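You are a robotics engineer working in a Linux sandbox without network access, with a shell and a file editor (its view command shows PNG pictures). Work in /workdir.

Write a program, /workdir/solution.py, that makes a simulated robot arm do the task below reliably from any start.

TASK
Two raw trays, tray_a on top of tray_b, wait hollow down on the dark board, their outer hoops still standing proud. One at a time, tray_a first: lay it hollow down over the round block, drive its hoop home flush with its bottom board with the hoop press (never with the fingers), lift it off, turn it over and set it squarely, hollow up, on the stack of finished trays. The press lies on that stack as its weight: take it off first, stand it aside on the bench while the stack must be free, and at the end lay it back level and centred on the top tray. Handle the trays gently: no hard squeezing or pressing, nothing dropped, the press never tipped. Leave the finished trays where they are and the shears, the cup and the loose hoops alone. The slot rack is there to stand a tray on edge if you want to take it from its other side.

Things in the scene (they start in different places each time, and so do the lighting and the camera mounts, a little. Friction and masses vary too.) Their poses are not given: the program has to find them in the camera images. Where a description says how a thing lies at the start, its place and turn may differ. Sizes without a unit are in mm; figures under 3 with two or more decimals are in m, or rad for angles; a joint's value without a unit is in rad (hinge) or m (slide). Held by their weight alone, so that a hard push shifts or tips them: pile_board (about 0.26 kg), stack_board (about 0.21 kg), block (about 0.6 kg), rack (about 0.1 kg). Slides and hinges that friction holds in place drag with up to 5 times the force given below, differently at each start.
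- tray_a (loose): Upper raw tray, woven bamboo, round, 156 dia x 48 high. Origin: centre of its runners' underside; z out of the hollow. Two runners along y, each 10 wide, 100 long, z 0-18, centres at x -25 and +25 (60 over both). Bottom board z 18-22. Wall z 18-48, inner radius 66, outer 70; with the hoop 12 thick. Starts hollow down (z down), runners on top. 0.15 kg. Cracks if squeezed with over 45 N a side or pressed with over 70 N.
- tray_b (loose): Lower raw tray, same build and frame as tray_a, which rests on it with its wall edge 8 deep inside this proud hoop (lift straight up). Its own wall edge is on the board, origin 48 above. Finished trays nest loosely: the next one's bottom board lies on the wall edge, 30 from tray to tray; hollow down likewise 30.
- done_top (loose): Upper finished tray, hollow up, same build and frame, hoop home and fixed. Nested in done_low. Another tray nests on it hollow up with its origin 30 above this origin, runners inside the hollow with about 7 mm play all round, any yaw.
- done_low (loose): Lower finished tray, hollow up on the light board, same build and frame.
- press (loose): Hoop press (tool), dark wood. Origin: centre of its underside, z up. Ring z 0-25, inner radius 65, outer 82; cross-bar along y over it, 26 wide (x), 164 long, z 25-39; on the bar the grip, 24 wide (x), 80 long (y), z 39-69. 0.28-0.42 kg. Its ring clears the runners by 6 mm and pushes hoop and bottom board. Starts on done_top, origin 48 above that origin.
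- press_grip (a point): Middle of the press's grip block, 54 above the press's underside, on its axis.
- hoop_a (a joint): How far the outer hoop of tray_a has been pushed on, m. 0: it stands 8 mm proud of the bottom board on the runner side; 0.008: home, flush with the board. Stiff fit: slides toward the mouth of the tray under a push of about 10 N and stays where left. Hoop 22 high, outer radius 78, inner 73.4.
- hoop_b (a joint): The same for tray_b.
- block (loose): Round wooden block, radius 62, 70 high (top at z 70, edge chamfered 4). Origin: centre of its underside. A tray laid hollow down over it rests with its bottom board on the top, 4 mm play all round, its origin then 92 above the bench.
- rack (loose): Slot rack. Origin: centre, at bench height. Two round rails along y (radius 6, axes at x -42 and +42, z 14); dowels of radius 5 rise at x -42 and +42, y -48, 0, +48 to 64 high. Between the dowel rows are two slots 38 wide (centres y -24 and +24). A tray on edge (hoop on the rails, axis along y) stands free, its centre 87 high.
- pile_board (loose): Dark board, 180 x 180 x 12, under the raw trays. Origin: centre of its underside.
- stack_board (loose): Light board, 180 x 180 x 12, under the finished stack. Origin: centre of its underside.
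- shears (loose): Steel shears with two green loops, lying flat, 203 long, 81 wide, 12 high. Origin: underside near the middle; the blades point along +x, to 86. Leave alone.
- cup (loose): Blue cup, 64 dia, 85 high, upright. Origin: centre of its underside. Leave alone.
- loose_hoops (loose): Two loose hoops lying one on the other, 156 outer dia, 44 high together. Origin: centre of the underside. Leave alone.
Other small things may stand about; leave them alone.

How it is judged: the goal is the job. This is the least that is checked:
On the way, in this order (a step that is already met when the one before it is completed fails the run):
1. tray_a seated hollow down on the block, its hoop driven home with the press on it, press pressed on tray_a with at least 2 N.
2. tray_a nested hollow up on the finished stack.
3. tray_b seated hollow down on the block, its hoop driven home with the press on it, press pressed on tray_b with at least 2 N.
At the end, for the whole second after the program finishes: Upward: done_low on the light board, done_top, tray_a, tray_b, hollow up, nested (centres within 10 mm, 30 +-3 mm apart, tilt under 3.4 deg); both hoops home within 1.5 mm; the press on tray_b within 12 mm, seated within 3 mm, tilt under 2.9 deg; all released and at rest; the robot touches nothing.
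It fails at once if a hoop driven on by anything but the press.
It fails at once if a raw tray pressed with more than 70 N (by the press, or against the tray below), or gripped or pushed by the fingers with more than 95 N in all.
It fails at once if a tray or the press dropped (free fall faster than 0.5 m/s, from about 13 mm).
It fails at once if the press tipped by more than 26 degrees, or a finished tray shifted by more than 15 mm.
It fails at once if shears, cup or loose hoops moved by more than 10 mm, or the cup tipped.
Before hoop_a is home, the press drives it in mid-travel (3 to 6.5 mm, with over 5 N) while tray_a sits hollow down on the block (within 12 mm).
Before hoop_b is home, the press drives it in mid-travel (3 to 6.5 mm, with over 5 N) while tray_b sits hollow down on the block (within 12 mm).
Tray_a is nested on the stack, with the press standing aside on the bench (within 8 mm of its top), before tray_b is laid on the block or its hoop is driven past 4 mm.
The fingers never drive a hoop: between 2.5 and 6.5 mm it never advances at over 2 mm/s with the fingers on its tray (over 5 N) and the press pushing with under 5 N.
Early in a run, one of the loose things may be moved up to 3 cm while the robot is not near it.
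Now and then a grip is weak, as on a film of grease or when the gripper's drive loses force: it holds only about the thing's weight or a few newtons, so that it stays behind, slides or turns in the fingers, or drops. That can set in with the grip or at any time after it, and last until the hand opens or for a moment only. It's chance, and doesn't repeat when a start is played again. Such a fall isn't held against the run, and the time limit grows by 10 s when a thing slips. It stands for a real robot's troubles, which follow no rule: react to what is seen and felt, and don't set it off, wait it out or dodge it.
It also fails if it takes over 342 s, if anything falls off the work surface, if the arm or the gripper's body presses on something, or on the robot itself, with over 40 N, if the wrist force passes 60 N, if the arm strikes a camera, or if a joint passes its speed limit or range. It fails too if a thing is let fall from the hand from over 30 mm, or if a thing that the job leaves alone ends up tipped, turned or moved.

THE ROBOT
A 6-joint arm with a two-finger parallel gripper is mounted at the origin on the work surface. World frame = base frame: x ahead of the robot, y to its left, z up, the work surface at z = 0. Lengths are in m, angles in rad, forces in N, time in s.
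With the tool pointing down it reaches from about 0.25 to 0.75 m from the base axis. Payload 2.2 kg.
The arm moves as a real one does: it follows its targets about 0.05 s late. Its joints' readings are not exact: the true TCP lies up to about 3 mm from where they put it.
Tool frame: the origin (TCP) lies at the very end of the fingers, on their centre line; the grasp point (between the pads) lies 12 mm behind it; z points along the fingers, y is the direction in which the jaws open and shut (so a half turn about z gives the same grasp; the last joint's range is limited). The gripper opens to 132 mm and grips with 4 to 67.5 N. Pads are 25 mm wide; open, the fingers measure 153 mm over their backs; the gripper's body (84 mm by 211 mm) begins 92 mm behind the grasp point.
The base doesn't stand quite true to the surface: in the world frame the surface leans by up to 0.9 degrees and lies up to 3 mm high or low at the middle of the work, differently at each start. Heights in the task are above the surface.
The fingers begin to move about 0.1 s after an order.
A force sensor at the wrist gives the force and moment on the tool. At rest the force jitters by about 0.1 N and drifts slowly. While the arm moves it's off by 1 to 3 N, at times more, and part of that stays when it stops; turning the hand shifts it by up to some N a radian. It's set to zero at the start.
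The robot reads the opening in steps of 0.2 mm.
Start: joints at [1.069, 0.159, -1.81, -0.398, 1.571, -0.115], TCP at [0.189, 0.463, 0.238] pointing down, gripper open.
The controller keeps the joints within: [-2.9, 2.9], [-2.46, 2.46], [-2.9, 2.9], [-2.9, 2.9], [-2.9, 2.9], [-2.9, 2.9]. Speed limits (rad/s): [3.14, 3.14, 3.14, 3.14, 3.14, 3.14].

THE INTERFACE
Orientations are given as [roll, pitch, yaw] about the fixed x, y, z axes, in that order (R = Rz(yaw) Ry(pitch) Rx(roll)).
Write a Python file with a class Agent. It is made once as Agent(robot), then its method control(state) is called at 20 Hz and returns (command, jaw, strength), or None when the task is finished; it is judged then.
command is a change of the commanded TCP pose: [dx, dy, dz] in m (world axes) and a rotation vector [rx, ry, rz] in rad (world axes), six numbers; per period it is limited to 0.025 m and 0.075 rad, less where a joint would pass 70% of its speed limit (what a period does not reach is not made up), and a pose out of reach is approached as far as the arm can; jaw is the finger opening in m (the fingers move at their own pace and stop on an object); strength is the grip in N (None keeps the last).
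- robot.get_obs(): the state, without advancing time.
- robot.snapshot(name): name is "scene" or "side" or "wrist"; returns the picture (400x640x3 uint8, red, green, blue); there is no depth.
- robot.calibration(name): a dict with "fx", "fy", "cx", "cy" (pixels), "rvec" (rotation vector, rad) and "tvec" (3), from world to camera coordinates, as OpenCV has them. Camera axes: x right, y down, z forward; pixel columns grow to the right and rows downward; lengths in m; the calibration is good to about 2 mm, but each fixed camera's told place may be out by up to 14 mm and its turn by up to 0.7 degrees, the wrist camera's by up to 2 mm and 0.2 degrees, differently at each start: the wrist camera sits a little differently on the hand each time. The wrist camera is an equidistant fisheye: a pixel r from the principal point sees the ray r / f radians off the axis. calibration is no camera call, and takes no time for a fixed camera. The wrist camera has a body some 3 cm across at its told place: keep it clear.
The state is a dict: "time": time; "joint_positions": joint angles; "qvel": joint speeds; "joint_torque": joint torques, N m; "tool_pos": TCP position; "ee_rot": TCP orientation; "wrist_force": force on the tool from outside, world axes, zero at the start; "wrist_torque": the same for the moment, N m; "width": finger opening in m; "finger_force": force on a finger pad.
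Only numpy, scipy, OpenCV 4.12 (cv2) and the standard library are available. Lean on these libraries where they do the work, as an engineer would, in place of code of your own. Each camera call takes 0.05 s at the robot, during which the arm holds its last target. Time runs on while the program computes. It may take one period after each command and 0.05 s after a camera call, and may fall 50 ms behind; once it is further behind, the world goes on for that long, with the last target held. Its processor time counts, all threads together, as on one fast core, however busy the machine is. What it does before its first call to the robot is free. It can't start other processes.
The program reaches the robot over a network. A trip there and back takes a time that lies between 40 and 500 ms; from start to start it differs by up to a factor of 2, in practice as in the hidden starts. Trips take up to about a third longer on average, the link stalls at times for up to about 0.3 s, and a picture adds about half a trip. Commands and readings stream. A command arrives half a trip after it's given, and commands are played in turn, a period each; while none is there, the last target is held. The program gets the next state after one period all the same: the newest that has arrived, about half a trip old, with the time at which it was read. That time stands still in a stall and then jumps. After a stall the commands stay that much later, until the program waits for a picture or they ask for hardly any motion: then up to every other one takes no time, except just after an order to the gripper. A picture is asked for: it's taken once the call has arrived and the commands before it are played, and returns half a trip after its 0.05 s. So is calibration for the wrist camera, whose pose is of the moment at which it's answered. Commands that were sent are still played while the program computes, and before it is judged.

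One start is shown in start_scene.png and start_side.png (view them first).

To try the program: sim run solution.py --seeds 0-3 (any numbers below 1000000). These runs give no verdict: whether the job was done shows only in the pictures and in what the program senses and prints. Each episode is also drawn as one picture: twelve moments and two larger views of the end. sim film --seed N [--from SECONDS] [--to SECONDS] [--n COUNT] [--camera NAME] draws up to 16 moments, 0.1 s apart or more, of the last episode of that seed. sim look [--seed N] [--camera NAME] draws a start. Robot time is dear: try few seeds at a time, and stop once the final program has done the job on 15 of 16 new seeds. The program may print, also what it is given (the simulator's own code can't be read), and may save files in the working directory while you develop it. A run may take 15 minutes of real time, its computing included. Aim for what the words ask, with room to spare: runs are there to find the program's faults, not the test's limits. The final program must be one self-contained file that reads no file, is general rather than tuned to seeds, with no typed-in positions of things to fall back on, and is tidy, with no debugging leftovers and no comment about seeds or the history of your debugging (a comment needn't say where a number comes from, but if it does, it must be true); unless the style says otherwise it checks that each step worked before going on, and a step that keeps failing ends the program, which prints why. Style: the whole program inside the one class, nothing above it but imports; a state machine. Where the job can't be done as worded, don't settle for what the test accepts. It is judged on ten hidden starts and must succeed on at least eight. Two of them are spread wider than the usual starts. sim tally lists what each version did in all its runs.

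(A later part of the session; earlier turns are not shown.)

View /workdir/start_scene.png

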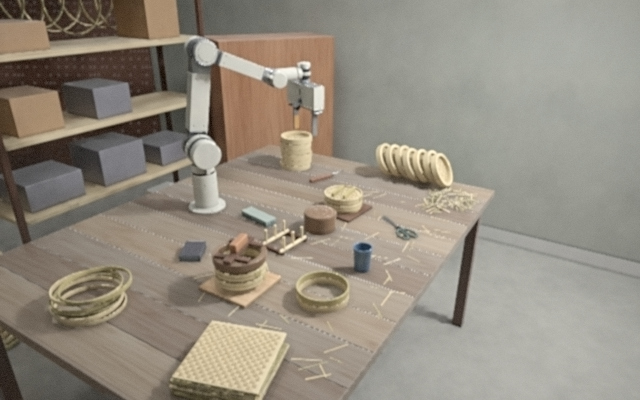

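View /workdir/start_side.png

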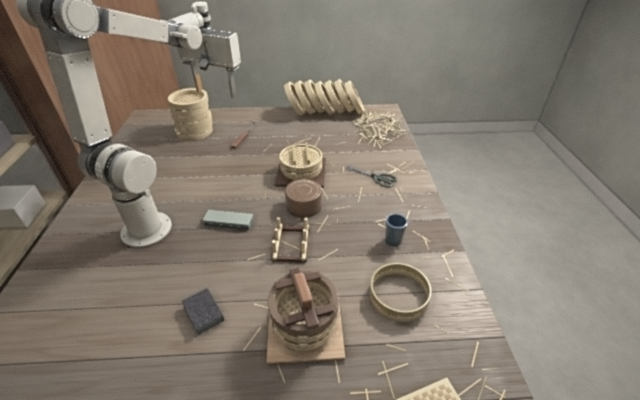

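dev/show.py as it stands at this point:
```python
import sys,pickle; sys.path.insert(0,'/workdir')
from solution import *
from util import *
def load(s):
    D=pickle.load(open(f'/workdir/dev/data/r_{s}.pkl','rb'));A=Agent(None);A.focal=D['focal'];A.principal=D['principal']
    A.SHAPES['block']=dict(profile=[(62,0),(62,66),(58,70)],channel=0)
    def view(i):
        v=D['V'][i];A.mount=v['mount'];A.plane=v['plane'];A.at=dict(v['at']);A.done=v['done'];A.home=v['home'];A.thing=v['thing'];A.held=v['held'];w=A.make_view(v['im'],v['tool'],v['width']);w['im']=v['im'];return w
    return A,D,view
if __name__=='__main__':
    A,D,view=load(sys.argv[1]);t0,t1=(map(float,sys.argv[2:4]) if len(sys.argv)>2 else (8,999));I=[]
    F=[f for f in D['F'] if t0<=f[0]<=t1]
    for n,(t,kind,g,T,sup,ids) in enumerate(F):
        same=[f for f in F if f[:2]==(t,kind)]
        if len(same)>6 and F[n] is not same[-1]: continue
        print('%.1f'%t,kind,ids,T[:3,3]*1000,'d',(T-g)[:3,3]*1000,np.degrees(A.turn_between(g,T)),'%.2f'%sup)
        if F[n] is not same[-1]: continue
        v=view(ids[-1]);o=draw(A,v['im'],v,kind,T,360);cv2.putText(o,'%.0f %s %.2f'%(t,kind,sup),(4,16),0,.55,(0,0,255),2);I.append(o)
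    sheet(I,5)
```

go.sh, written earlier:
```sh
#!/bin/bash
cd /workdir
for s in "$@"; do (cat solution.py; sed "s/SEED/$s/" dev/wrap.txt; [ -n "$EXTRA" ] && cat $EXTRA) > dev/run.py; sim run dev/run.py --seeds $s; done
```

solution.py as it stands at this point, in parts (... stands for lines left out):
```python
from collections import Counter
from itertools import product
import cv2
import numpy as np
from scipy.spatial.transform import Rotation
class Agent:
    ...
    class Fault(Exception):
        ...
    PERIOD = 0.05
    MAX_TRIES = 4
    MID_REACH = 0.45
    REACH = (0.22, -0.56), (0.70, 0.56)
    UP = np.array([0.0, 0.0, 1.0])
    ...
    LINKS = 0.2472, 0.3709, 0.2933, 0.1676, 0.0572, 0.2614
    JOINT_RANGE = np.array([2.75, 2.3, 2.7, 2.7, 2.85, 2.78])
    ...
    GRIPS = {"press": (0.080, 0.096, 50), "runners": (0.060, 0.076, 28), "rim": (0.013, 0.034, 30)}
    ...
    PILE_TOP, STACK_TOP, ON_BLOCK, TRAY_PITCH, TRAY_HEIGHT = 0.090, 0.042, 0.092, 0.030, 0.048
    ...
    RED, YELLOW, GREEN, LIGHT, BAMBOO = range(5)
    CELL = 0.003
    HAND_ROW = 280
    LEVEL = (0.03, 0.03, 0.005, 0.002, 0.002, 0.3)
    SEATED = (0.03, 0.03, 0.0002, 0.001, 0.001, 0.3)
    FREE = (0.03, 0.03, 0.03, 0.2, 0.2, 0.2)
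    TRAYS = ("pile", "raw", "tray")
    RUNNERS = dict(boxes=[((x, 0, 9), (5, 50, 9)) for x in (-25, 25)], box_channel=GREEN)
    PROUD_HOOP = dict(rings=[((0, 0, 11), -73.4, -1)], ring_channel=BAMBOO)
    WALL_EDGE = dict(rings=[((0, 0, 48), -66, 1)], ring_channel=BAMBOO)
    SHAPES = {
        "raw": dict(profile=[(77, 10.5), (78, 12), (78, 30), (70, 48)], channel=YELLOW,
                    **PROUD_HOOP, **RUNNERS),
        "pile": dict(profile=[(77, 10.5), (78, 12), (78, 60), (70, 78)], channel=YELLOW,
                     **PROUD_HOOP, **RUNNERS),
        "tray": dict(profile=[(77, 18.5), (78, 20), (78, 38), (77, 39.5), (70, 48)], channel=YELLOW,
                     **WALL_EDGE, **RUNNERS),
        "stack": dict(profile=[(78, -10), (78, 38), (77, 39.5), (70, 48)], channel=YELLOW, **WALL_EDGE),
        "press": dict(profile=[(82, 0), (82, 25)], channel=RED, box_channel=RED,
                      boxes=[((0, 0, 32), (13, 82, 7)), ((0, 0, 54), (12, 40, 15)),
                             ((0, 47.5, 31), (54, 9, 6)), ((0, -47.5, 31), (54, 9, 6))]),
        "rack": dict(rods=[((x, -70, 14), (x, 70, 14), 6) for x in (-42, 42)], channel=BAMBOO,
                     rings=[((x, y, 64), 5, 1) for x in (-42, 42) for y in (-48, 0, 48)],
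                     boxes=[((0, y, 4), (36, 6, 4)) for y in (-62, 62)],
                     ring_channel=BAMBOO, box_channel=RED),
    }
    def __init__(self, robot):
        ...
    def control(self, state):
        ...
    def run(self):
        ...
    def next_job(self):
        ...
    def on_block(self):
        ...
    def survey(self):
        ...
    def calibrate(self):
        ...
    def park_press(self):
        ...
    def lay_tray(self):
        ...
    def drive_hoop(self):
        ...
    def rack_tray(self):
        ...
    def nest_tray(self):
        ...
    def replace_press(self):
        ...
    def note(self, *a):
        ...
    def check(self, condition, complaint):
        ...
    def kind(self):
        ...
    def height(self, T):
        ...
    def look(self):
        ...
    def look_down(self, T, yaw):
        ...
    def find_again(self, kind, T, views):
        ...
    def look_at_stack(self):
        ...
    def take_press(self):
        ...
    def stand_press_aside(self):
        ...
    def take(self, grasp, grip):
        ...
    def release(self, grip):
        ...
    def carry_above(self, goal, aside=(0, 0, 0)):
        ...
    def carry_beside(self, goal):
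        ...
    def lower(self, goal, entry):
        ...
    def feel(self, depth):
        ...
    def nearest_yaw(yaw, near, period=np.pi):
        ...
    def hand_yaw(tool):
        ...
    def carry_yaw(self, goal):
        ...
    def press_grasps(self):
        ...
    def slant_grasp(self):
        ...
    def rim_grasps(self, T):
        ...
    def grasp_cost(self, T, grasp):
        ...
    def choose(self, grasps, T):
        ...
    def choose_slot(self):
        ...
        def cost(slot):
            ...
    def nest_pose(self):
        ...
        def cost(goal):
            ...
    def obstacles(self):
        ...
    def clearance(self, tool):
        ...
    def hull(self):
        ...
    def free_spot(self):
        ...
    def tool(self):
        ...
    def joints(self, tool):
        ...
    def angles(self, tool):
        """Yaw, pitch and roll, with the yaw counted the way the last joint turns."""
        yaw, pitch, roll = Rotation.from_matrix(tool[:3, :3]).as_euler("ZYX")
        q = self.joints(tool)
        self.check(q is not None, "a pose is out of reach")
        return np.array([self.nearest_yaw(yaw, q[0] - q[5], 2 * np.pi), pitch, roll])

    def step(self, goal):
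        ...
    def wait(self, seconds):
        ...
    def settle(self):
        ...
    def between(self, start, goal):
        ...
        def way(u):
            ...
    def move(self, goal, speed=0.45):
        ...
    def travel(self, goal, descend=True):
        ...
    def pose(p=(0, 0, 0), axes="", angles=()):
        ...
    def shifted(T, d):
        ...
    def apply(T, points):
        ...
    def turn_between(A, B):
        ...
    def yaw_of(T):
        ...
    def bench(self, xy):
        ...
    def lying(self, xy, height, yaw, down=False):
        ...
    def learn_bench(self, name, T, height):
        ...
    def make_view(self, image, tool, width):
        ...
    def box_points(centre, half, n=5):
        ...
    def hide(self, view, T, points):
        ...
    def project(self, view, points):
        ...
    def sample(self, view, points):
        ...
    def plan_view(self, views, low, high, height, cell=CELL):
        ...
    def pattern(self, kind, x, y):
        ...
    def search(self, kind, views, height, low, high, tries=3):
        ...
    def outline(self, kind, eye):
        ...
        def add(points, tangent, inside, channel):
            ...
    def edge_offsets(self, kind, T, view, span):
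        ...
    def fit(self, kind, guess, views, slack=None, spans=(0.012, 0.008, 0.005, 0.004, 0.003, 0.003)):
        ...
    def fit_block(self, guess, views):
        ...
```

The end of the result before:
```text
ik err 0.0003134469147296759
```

```bash
cd /workdir; time dev/go.sh 0; rm m.png; python3 dev/show.py 0
```

```text
seed 0: ran (1.53 s)
  peaks (forces smoothed over 0.04 s; joint_speed as a share of its limit): {'wrist_N': 0.02, 'joint_speed': 0.0}
  printed:
    0 s, survey: the way is out of reach
    trip 0.08340000000000002 done 0
seed 0 drawn, picture: /workdir/pics/film_10_0.png
1 run

real	0m3.360s
user	0m0.027s
sys	0m0.014s
Traceback (most recent call last):
  File "/workdir/dev/show.py", line 19, in <module>
    sheet(I,5)
    ~~~~~^^^^^
  File "/workdir/dev/util.py", line 12, in sheet
    I=I+[I[0]*0]*(-len(I)%n); cv2.imwrite(f,np.vstack([np.hstack(I[i:i+n]) for i in range(0,len(I),n)]))
         ~^^^
IndexError: list index out of range
```

```bash
cd /workdir; sed -i 's/2 \* np.pi), pitch, roll\])/2 * np.pi), pitch, roll % (2 * np.pi)])/' solution.py; time dev/go.sh 0; python3 dev/show.py 0
```

```text
seed 0: ran (227.63 s, 1.12 s of it while the program computed)
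  peaks (forces smoothed over 0.04 s; joint_speed as a share of its limit): {'wrist_N': 44.37, 'joint_speed': 0.54}
  printed:
    5.0 spot 0.1301 [0.4  0.52]
    9.9 mount [0.02 1.57]
    14.1 touch 1.2167
    15.0 grip 0.0798 52.8257
    20.0 landed 1.9734
    30.4 touch -1.4241
    31.5 grip 0.0598 29.3859
    39.7 landed -0.4526
    48.6 touch -1.1533
    49.5 grip 0.0798 51.2007
    57.0 landed -0.4205
    67.7 pressed 7.6266
    74.8 landed 0.6314
    83.5 touch 0.4436
    84.4 grip 0.0598 33.6084
    93.9 landed 0.2109
    102.5 grip 0.0114 29.5914
    111.9 landed -4.707
    123.1 touch -3.1683
    124.0 grip 0.0598 33.2314
    132.4 landed -0.2257
    141.5 touch -0.7899
    142.4 grip 0.0798 50.7832
    150.4 landed -0.4944
    162.2 pressed 7.5585
    169.5 landed 0.7095
    179.5 touch -1.3807
    180.4 grip 0.0598 32.7541
    188.9 landed 2.6608
    197.4 grip 0.0112 28.461
    205.6 landed 4.1205
    215.8 touch -0.4892
    216.7 grip 0.0798 51.2505
    223.5 landed -0.4113
    trip 0.10000000000002274 done 2
seed 0 drawn, picture: /workdir/pics/film_11_0.png
1 run
9.9 press [4] [505.1 310.8  95.1] d [ 1.3 -1.   1.7] [ 0.   0.  -0.9] 0.76
9.9 press [4] [505.  310.8  94.2] d [-0.2 -0.   0. ] [ 0.  0. -0.] 0.76
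10.5 press [5] [505.6 312.4  94.7] d [ 0.5  1.5 -0.4] [ 0.   0.  -0.7] 0.79
16.7 press [6] [400.1 524.4 114.9] d [-1.4  1.3  0. ] [ 0.3  0.4 -0.3] 0.82
16.7 press [6] [400.2 524.3 114.9] d [-1.3  1.2  0. ] [ 0.   0.  -0.1] 0.81
23.3 stack [7] [504.1 313.3  48.4] d [-2.7  4.1  0. ] [-0.   0.   0.1] 0.89
25.7 pile [8] [ 535.  -377.1   91.7] d [ 1.1  1.4 -3.4] [-0. -0. -2.] 0.87
34.4 raw [9] [318.9 -99.2 150.2] d [1.2 0.7 0.1] [-0.   0.2 -0.4] 0.85
34.4 raw [9] [318.8 -99.3 150.1] d [1.  0.7 0. ] [-0.  0. -0.] 0.84
34.4 block [9] [ 477.5 -104.3    2.9] d [  0.6 -17.6  -2. ] [0.5 0.  0. ] 1.10
42.1 raw [10] [ 473.2 -105.    94.4] d [-4.7 -0.2  0. ] [-0.   0.  -0.6] 0.87
44.3 press [11] [402.6 526.8   8.9] d [ 0.9 -0.4  1. ] [ 0.   0.  -0.6] 0.71
53.2 press [12] [ 472.1 -103.6  117.8] d [-1.   0.6 -0. ] [0.3 0.1 0.1] 0.73
53.2 press [12] [ 472.1 -103.7  117.8] d [-1.   0.5 -0. ] [0. 0. 0.] 0.78
71.0 press [13] [400.5 523.4 117.8] d [-0.8  0.4 -0. ] [0.2 0.3 0.2] 0.81
71.0 press [13] [400.6 523.4 117.8] d [-0.8  0.5 -0. ] [0.  0.  0.1] 0.81
79.2 tray [14] [ 473.8 -106.3   94.5] d [ 0.6 -1.3  0.1] [ 0.  0. -0.] 0.77
87.9 tray [15] [465.7  22.4 194.6] d [ 0.1 -1.1  0.1] [ 0.6 -0.1 -0.6] 0.86
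87.9 tray [15] [465.8  23.2 194.5] d [ 0.2 -0.4  0. ] [ 0.  -0.  -0.2] 0.86
87.9 rack [15] [460.1  83.4   2.7] d [-1.4  9.5 -2.3] [-0.   0.  -2.9] 0.76
98.4 tray [16] [468.3  24.5  89.5] d [ 2.6 -1.2  0.4] [ 1.1  0.1 -0.2] 0.78
106.2 tray [17] [504.5 306.1 126.4] d [ 0.4 -7.3  0.1] [1.4 1.4 0. ] 0.39
114.8 stack [18] [502.8 316.9  78.3] d [-1.2  3.6  0. ] [-0.  -0.  -0.2] 0.72
117.3 raw [19] [ 532.6 -374.6   63.3] d [0.6 2.5 1.6] [-0.  -0.   2.4] 0.87
127.1 raw [20] [ 319.4 -116.3  150.1] d [1.2 1.2 0.2] [-0.2  0.2 -0.6] 0.83
127.1 raw [20] [ 319.3 -116.3  150. ] d [1.  1.2 0. ] [-0.   0.  -0.1] 0.82
127.1 block [20] [ 471.5 -105.5    2.7] d [-6.  -1.2 -0.2] [0. 0. 0.] 1.04
134.9 raw [21] [ 467.9 -105.4   94.5] d [-4.   0.6  0. ] [ 0.   0.  -0.8] 0.86
137.2 press [22] [402.4 523.7   8.7] d [1.1 1.9 0.4] [ 0.   0.  -0.5] 0.74
146.3 press [23] [ 466.3 -103.7  147.5] d [-1.3  0.9 -0. ] [0.3 0.5 0.3] 0.83
146.3 press [23] [ 466.4 -103.6  147.5] d [-1.2  0.9 -0. ] [0. 0. 0.] 0.83
165.7 press [24] [400.6 523.3 148.4] d [-1.   0.4  0. ] [ 0.2 -0.1  0.3] 0.86
165.7 press [24] [400.7 523.3 148.3] d [-1.   0.4 -0. ] [0.  0.  0.1] 0.82
174.6 tray [25] [ 467.9 -107.3   94.6] d [-0.  -1.9  0.1] [-0. -0.  0.] 0.74
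183.9 tray [26] [455.1 142.  194.3] d [-0.3  3.2 -0.1] [ 0.6  0.7 -0.9] 0.82
183.9 tray [26] [454.7 142.4 194.3] d [-0.6  3.7 -0. ] [ 0.   0.  -0.3] 0.82
183.9 rack [26] [463.9  83.5   5.7] d [ 0.8 -5.9  2.9] [-0.  -0.  -3.1] 0.70
193.3 tray [27] [456.3 132.2  95. ] d [-3.5 -7.5 -0.8] [-0.3 -0.  -0.3] 0.64
202.6 tray [28] [500.6 312.8 156.7] d [-2.3 -3.4  0.1] [-0.4  1.   0.1] 0.67
208.9 stack [29] [503.8 314.6 108.5] d [ 1.  -2.3  0. ] [-0.  -0.  -0.1] 0.94
211.5 press [30] [401.9 524.1   8.3] d [ 1.  -0.5 -0.4] [ 0.   0.  -0.3] 0.74
220.1 press [31] [503.3 314.5 178.1] d [-1.   0.9  0. ] [0.2 0.2 0.1] 0.75
220.1 press [31] [503.4 314.5 178.1] d [-0.9  0.9 -0. ] [ 0.  0. -0.] 0.75
226.1 press [32] [501.9 308.1 152.8] d [-1.9 -6.5 -3.7] [ 0.   0.  -0.2] 0.86

real	3m58.915s
user	0m0.020s
sys	0m0.020s
```

View /workdir/pics/film_11_0.png

View /workdir/m.png

```bash
cd /workdir; cat > dev/tr.py <<'E'
import sys,pickle,numpy as np
np.set_printoptions(precision=1,suppress=True,linewidth=170,floatmode='fixed',sign=' ')
D=pickle.load(open(f'/workdir/dev/data/r_{sys.argv[1]}.pkl','rb'))
for st,T,w,jaw in [l for l in D['L'] if float(sys.argv[2])<=l[0]['time']<=float(sys.argv[3])][::int(sys.argv[4])]:
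    print('%.2f z%.1f'%(st['time'],st['tool_pos'][2]*1000),'e',(st['tool_pos']-T[:3,3])*1000,'F',st['wrist_force'],'w%.1f %.0f'%(st['width']*1000,st['finger_force']),w.split('/',1)[-1])
E
python3 dev/tr.py 0 35.5 41 3; echo; python3 dev/tr.py 0 56 69 6;echo;  python3 dev/tr.py 0 220 225 3
```

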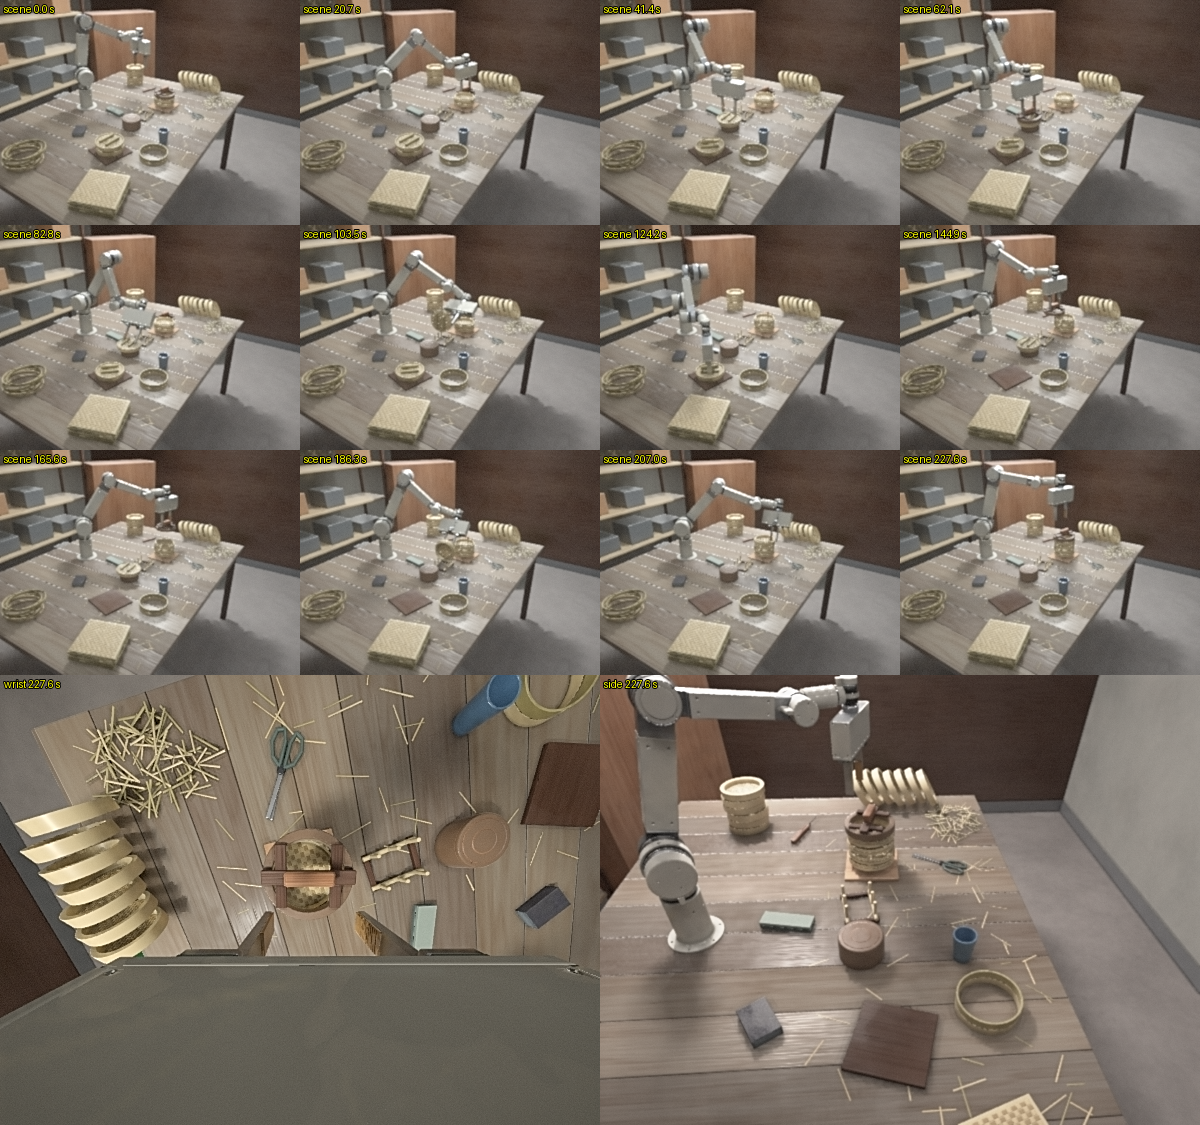

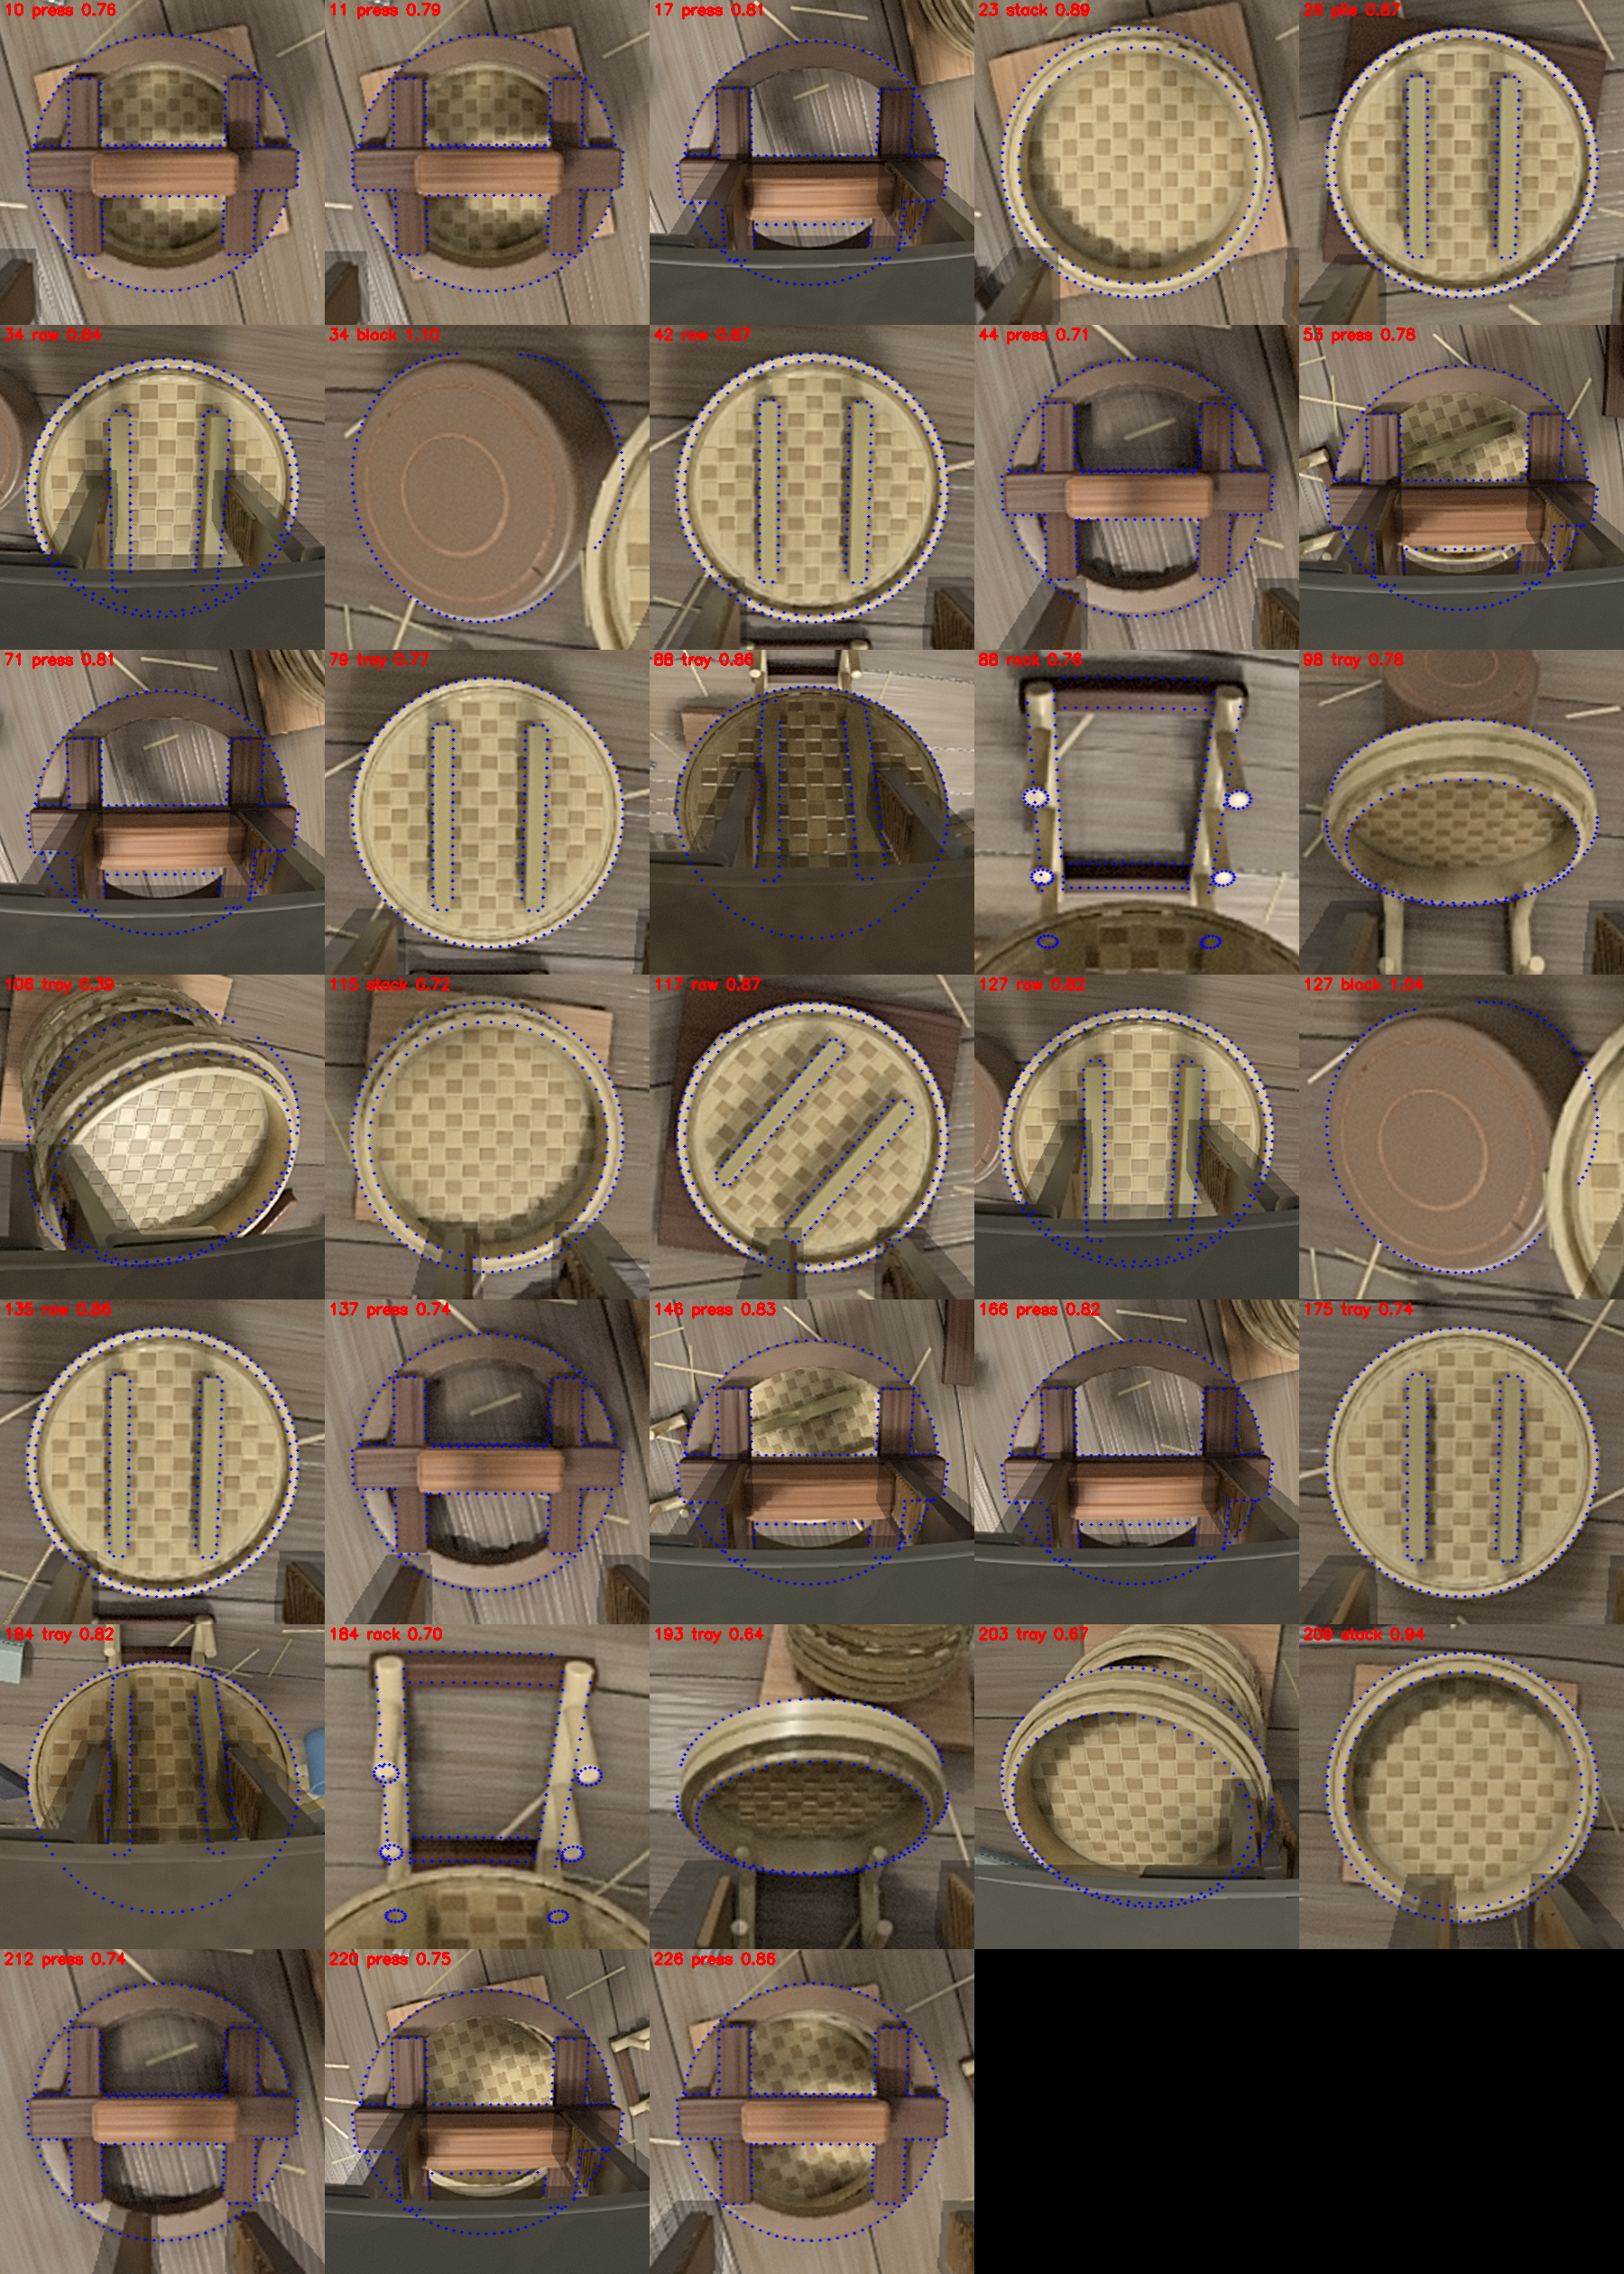

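```text
35.52 z129.7 e [-0.7  0.6 20.8] F [-0.2 -1.7 -1.8] w59.8 28 lower/wait
35.67 z120.7 e [ 2.6 -0.6 11.8] F [ 1.2 -2.1 -0.5] w59.8 28 lower/wait
35.83 z108.4 e [-0.5  0.5 -0.2] F [-0.5 -1.4 -2.7] w59.8 28 lower/move
35.98 z109.0 e [ 0.3  0.2  1.8] F [ 0.1 -1.9 -1.3] w59.8 28 lower/move
36.12 z109.2 e [ 0.7  0.1  4.6] F [-0.1 -1.8 -1.0] w59.8 28 lower/move
36.27 z106.3 e [ 0.3  0.2  4.7] F [-0.0 -1.7 -1.3] w59.8 28 lower/move
36.42 z102.7 e [-0.0  0.4  4.0] F [-0.3 -1.7 -1.5] w59.8 28 lower/move
36.57 z99.8 e [-0.1  0.3  4.0] F [ 0.1 -1.6 -1.3] w59.8 28 lower/move
36.73 z96.7 e [-0.1  0.4  3.8] F [ 0.1 -1.8 -1.6] w59.8 28 lower/move
36.88 z93.8 e [-0.1  0.4  3.7] F [-0.2 -1.9 -1.4] w59.8 28 lower/move
37.01 z91.2 e [-0.1  0.3  4.1] F [ 0.5 -1.7 -1.4] w59.8 28 lower/move
37.17 z88.0 e [-0.1  0.4  3.7] F [-0.0 -2.2 -1.3] w59.8 28 lower/move
37.33 z85.1 e [-0.1  0.5  3.1] F [ 0.3 -1.9 -1.3] w59.8 28 lower/move
37.48 z82.5 e [-0.1  0.5  1.5] F [ 0.1 -1.9 -1.7] w59.8 28 lower/move
37.62 z81.2 e [-0.1  0.5  0.3] F [-0.1 -2.0 -1.6] w59.8 28 lower/feel/settle/wait
37.86 z81.1 e [-0.1  0.5  0.4] F [-0.1 -1.9 -1.4] w59.8 28 lower/feel
37.99 z81.1 e [-0.1  0.5  0.8] F [ 0.1 -1.8 -1.3] w59.8 28 lower/feel
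38.15 z81.2 e [ 0.3  0.3  1.3] F [-0.0 -1.9 -1.4] w59.8 28 lower/feel
38.29 z80.2 e [-0.3  0.0  0.8] F [ 0.1 -1.5 -1.6] w59.8 28 lower/feel
38.46 z79.7 e [-0.3 -0.1  0.7] F [ 0.3 -1.7 -1.3] w59.8 28 lower/feel
38.61 z79.3 e [-0.2 -0.1  0.8] F [ 0.1 -1.7 -1.4] w59.8 28 lower/feel
38.76 z78.8 e [-0.2 -0.2  0.8] F [ 0.3 -1.8 -1.3] w59.8 28 lower/feel
38.91 z78.4 e [-0.2 -0.2  0.8] F [ 0.2 -1.8 -1.5] w59.8 28 lower/feel
39.06 z78.0 e [-0.2 -0.2  0.8] F [ 0.2 -1.6 -1.4] w59.8 28 lower/feel
39.20 z77.5 e [-0.2 -0.2  0.8] F [-0.1 -1.5 -1.6] w59.8 28 lower/feel
39.36 z77.0 e [-0.2 -0.2  0.8] F [-0.0 -1.4 -1.4] w59.8 28 lower/feel
39.51 z76.6 e [-0.2 -0.2  0.8] F [-0.2 -1.5 -1.0] w59.8 28 lower/feel
39.66 z76.5 e [ 0.1 -0.4  1.2] F [-0.4 -1.1  0.9] w59.8 28 lower/feel
39.81 z76.4 e [ 0.4 -0.6  0.1] F [-1.6 -1.1  5.7] w59.8 29 lower/move
39.95 z76.4 e [ 0.4 -0.6 -0.0] F [-1.4 -0.9  6.3] w59.8 29 lower/settle/wait
40.20 z76.4 e [ 0.4 -0.6 -0.0] F [-1.4 -0.8  6.2] w59.8 29 release/wait
40.35 z76.4 e [ 0.5 -0.5  0.0] F [ 1.9 -1.6  3.3] w62.0 1 release/wait
40.49 z76.5 e [ 0.5 -0.6  0.1] F [ 2.9 -1.3  3.6] w75.1 2 release/wait
40.65 z76.5 e [ 0.5 -0.5 -0.1] F [ 3.1 -1.3  3.8] w76.0 2 release/move
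40.80 z76.4 e [ 0.4 -0.5 -6.2] F [ 4.1 -2.1  7.1] w76.0 3 release/move
40.94 z76.4 e [ -2.6   0.6 -23.2] F [ 1.0 -2.8  0.5] w76.0 0 release/move

56.01 z125.8 e [-0.2  0.0  0.8] F [ 0.8 -1.1 -3.0] w79.8 51 lower/feel
56.32 z124.9 e [-0.2 -0.0  0.8] F [ 0.7 -0.9 -3.2] w79.8 51 lower/feel
56.62 z124.0 e [-0.2  0.0  0.8] F [ 0.9 -0.9 -3.0] w79.8 51 lower/feel
56.91 z123.2 e [-0.1 -0.0  0.9] F [ 0.5 -0.8 -1.1] w79.8 51 lower/feel
57.22 z122.8 e [ 0.1 -0.1 -0.2] F [-0.4 -0.4  2.3] w79.8 50 lower/settle/wait
57.60 z122.8 e [ 0.1 -0.1  0.1] F [-0.1 -0.4  2.4] w79.8 50 drive_hoop
57.90 z122.8 e [ 0.1 -0.1  0.5] F [ 1.6 -0.5  3.7] w79.8 51 drive_hoop
58.19 z122.8 e [ 0.1 -0.1  1.0] F [ 1.7 -0.4  3.8] w79.8 51 drive_hoop
58.48 z122.8 e [ 0.1 -0.1  1.4] F [ 1.7 -0.5  3.7] w79.8 51 drive_hoop
58.80 z122.8 e [ 0.1 -0.1  1.8] F [ 1.7 -0.5  5.2] w79.8 51 drive_hoop
59.09 z122.2 e [ 0.2 -0.2  1.7] F [ 0.8  0.9  8.6] w79.8 51 drive_hoop
59.40 z121.7 e [ 0.2 -0.2  1.7] F [ 1.0  0.9  8.7] w79.8 51 drive_hoop
59.70 z121.3 e [ 0.2 -0.2  1.7] F [ 1.0  0.9  8.6] w79.8 51 drive_hoop
59.99 z120.9 e [ 0.2 -0.2  1.7] F [ 1.0  0.8  8.7] w79.8 51 drive_hoop
60.30 z120.4 e [ 0.2 -0.1  1.7] F [ 1.0  1.0  8.8] w79.8 51 drive_hoop
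60.60 z119.9 e [ 0.2 -0.1  1.7] F [ 0.9  0.9  8.6] w79.8 51 drive_hoop
60.88 z119.5 e [ 0.2 -0.1  1.7] F [ 1.0  0.8  8.7] w79.8 51 drive_hoop
61.20 z119.0 e [ 0.2 -0.1  1.7] F [ 1.0  1.0  8.6] w79.8 51 drive_hoop
61.49 z118.6 e [ 0.2 -0.1  1.7] F [ 1.0  0.9  8.9] w79.8 51 drive_hoop
61.80 z118.1 e [ 0.2 -0.1  1.7] F [ 0.8  1.1  8.5] w79.8 51 drive_hoop
62.09 z117.7 e [ 0.2 -0.1  1.7] F [ 1.2  1.2  8.8] w79.8 51 drive_hoop
62.39 z117.3 e [ 0.2 -0.1  1.7] F [ 1.0  1.3  8.7] w79.8 51 drive_hoop
62.70 z116.8 e [ 0.2 -0.1  1.7] F [ 1.1  1.3  8.7] w79.8 51 drive_hoop
62.99 z116.4 e [ 0.2 -0.1  1.7] F [ 0.9  1.4  8.6] w79.8 51 drive_hoop
63.29 z115.9 e [ 0.2 -0.1  1.7] F [ 1.0  1.4  8.6] w79.8 51 drive_hoop
63.59 z115.6 e [ 0.3 -0.1  1.8] F [  0.2   2.2  11.2] w79.8 52 drive_hoop
63.88 z115.5 e [ 0.4 -0.3  2.2] F [-1.3  2.2 13.9] w79.8 52 drive_hoop
64.20 z115.5 e [ 0.7 -0.5  2.6] F [-2.8  2.2 17.1] w79.8 53 drive_hoop
64.50 z115.4 e [ 1.0 -0.8  3.0] F [-3.4  2.0 19.2] w79.8 54 drive_hoop
64.80 z115.4 e [ 1.3 -0.9  3.4] F [-3.9  1.7 21.2] w79.8 55 drive_hoop
65.09 z115.3 e [ 1.7 -1.2  3.8] F [-4.4  1.8 22.0] w79.8 55 drive_hoop
65.40 z115.3 e [ 2.0 -1.4  4.3] F [-5.1  1.8 23.4] w79.8 56 drive_hoop
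65.57 z115.3 e [ 2.2 -1.4  4.7] F [-5.6  1.7 26.5] w79.8 57 drive_hoop
66.00 z115.3 e [ 2.8 -1.7  5.1] F [-5.7  1.8 28.4] w79.8 57 drive_hoop
66.29 z115.3 e [ 3.2 -1.9  5.6] F [-7.3  2.1 30.7] w79.8 58 drive_hoop
66.59 z115.3 e [ 3.6 -2.0  6.0] F [-6.9  1.6 31.3] w79.8 58 drive_hoop
66.89 z115.3 e [ 3.7 -2.0  6.4] F [-8.7  2.7 35.4] w79.8 59 drive_hoop
67.20 z115.3 e [ 4.1 -2.2  6.9] F [-8.6  2.3 38.1] w79.8 60 drive_hoop
67.50 z115.2 e [ 4.6 -2.4  7.3] F [-9.1  2.8 39.4] w79.8 60 drive_hoop
67.79 z115.2 e [ 4.9 -2.5  7.1] F [-9.0  2.8 40.0] w79.8 61 stand_press_aside/carry_above/travel/move
68.10 z115.3 e [  4.7  -2.5 -11.3] F [ 7.3 -3.9 21.4] w79.8 59 stand_press_aside/carry_above/travel/move
68.39 z128.6 e [ -6.1   1.5 -24.5] F [ 0.6 -0.6 -3.3] w79.8 55 stand_press_aside/carry_above/travel/move
68.69 z152.4 e [-2.1 -1.6 -3.8] F [ 1.0 -0.7 -2.4] w79.8 55 stand_press_aside/carry_above/travel/move
68.99 z157.6 e [  8.1 -68.3   1.5] F [ 1.2 -4.0 -2.4] w79.8 55 stand_press_aside/carry_above/travel/move

220.06 z217.2 e [ 0.3 -0.8  0.9] F [ 0.8 -0.4 -3.1] w79.8 51 lower/move
220.20 z217.1 e [-0.6 -0.0  0.8] F [ 0.7 -0.7 -3.2] w79.8 51 lower/move
220.35 z217.1 e [-0.6  0.0 10.8] F [ 0.7 -0.6 -3.1] w79.8 51 lower/move
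220.51 z214.5 e [  1.0   0.9  13.0] F [ 2.3  0.3 -1.3] w79.8 51 lower/feel/settle/wait
220.76 z201.4 e [-1.2 -0.2  0.1] F [ 0.7 -0.5 -2.8] w79.8 51 lower/feel
220.82 z201.4 e [-1.1 -0.2  0.5] F [ 0.6 -0.7 -2.9] w79.8 51 lower/feel
221.06 z200.9 e [-1.2 -0.2  0.4] F [ 0.9 -0.5 -2.8] w79.8 51 lower/feel
221.21 z200.5 e [-0.9 -0.1  0.5] F [ 0.8 -0.6 -2.9] w79.8 51 lower/feel
221.35 z200.5 e [-0.6  0.1  0.9] F [ 0.9 -0.8 -2.9] w79.8 51 lower/feel
221.51 z200.4 e [-0.3  0.3  1.3] F [ 0.8 -0.7 -2.8] w79.8 51 lower/feel
221.64 z200.4 e [-0.1  0.4  1.7] F [ 0.4 -0.7 -2.9] w79.8 51 lower/feel
221.64 z200.4 e [-0.1  0.4  2.1] F [ 0.4 -0.7 -2.9] w79.8 51 lower/feel
221.96 z200.2 e [ 0.5  0.7  2.5] F [ 0.5 -0.6 -3.1] w79.8 51 lower/feel
222.10 z199.9 e [ 0.5  0.7  2.6] F [ 0.7 -0.7 -2.8] w79.8 51 lower/feel
222.25 z198.6 e [-0.2  0.4  1.7] F [ 0.7 -0.9 -3.0] w79.8 51 lower/feel
222.40 z198.0 e [-0.3  0.3  1.6] F [ 0.8 -0.8 -2.8] w79.8 51 lower/feel
222.56 z197.5 e [-0.4  0.3  1.5] F [ 0.8 -0.4 -3.0] w79.8 51 lower/feel
222.70 z197.0 e [-0.4  0.3  1.5] F [ 0.7 -0.9 -2.8] w79.8 51 lower/feel
222.85 z196.5 e [-0.4  0.2  1.5] F [ 0.7 -0.8 -2.6] w79.8 51 lower/feel
222.99 z196.1 e [-0.4  0.2  1.5] F [ 0.8 -0.7 -2.7] w79.8 51 lower/feel
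223.15 z195.6 e [-0.4  0.3  1.5] F [ 0.6 -0.8 -2.8] w79.8 51 lower/feel
223.31 z195.2 e [-0.1 -0.1  1.5] F [ 0.6 -0.8 -2.0] w79.8 51 lower/feel
223.45 z195.1 e [ 0.1 -0.2  1.8] F [-0.1 -1.2  0.1] w79.8 51 lower/feel
223.61 z195.1 e [ 0.3 -0.1  0.2] F [-0.3 -1.9  2.9] w79.8 51 lower/move
223.72 z195.0 e [ 0.4 -0.1 -0.1] F [-1.2 -2.3  5.4] w79.8 51 lower/settle/wait
224.13 z195.0 e [ 0.6 -0.0 -0.1] F [-1.5 -1.9  6.7] w79.8 51 release/wait
224.28 z195.0 e [ 0.6  0.1 -0.1] F [ 2.1  2.3  3.5] w80.8 2 release/wait
224.44 z194.8 e [ 0.5 -0.1 -0.3] F [ 0.8 -0.4  0.2] w95.2 0 release/wait
224.59 z194.7 e [ 0.2 -0.2 -0.7] F [ 2.2 -0.2  3.2] w96.0 2 release/move
224.73 z194.6 e [ 0.0 -0.2 -8.5] F [ 2.6  0.5  5.8] w96.0 3 release/move
224.89 z195.0 e [ -1.7  -0.9 -26.5] F [ 0.7 -0.6 -1.3] w96.0 0 release/move
```

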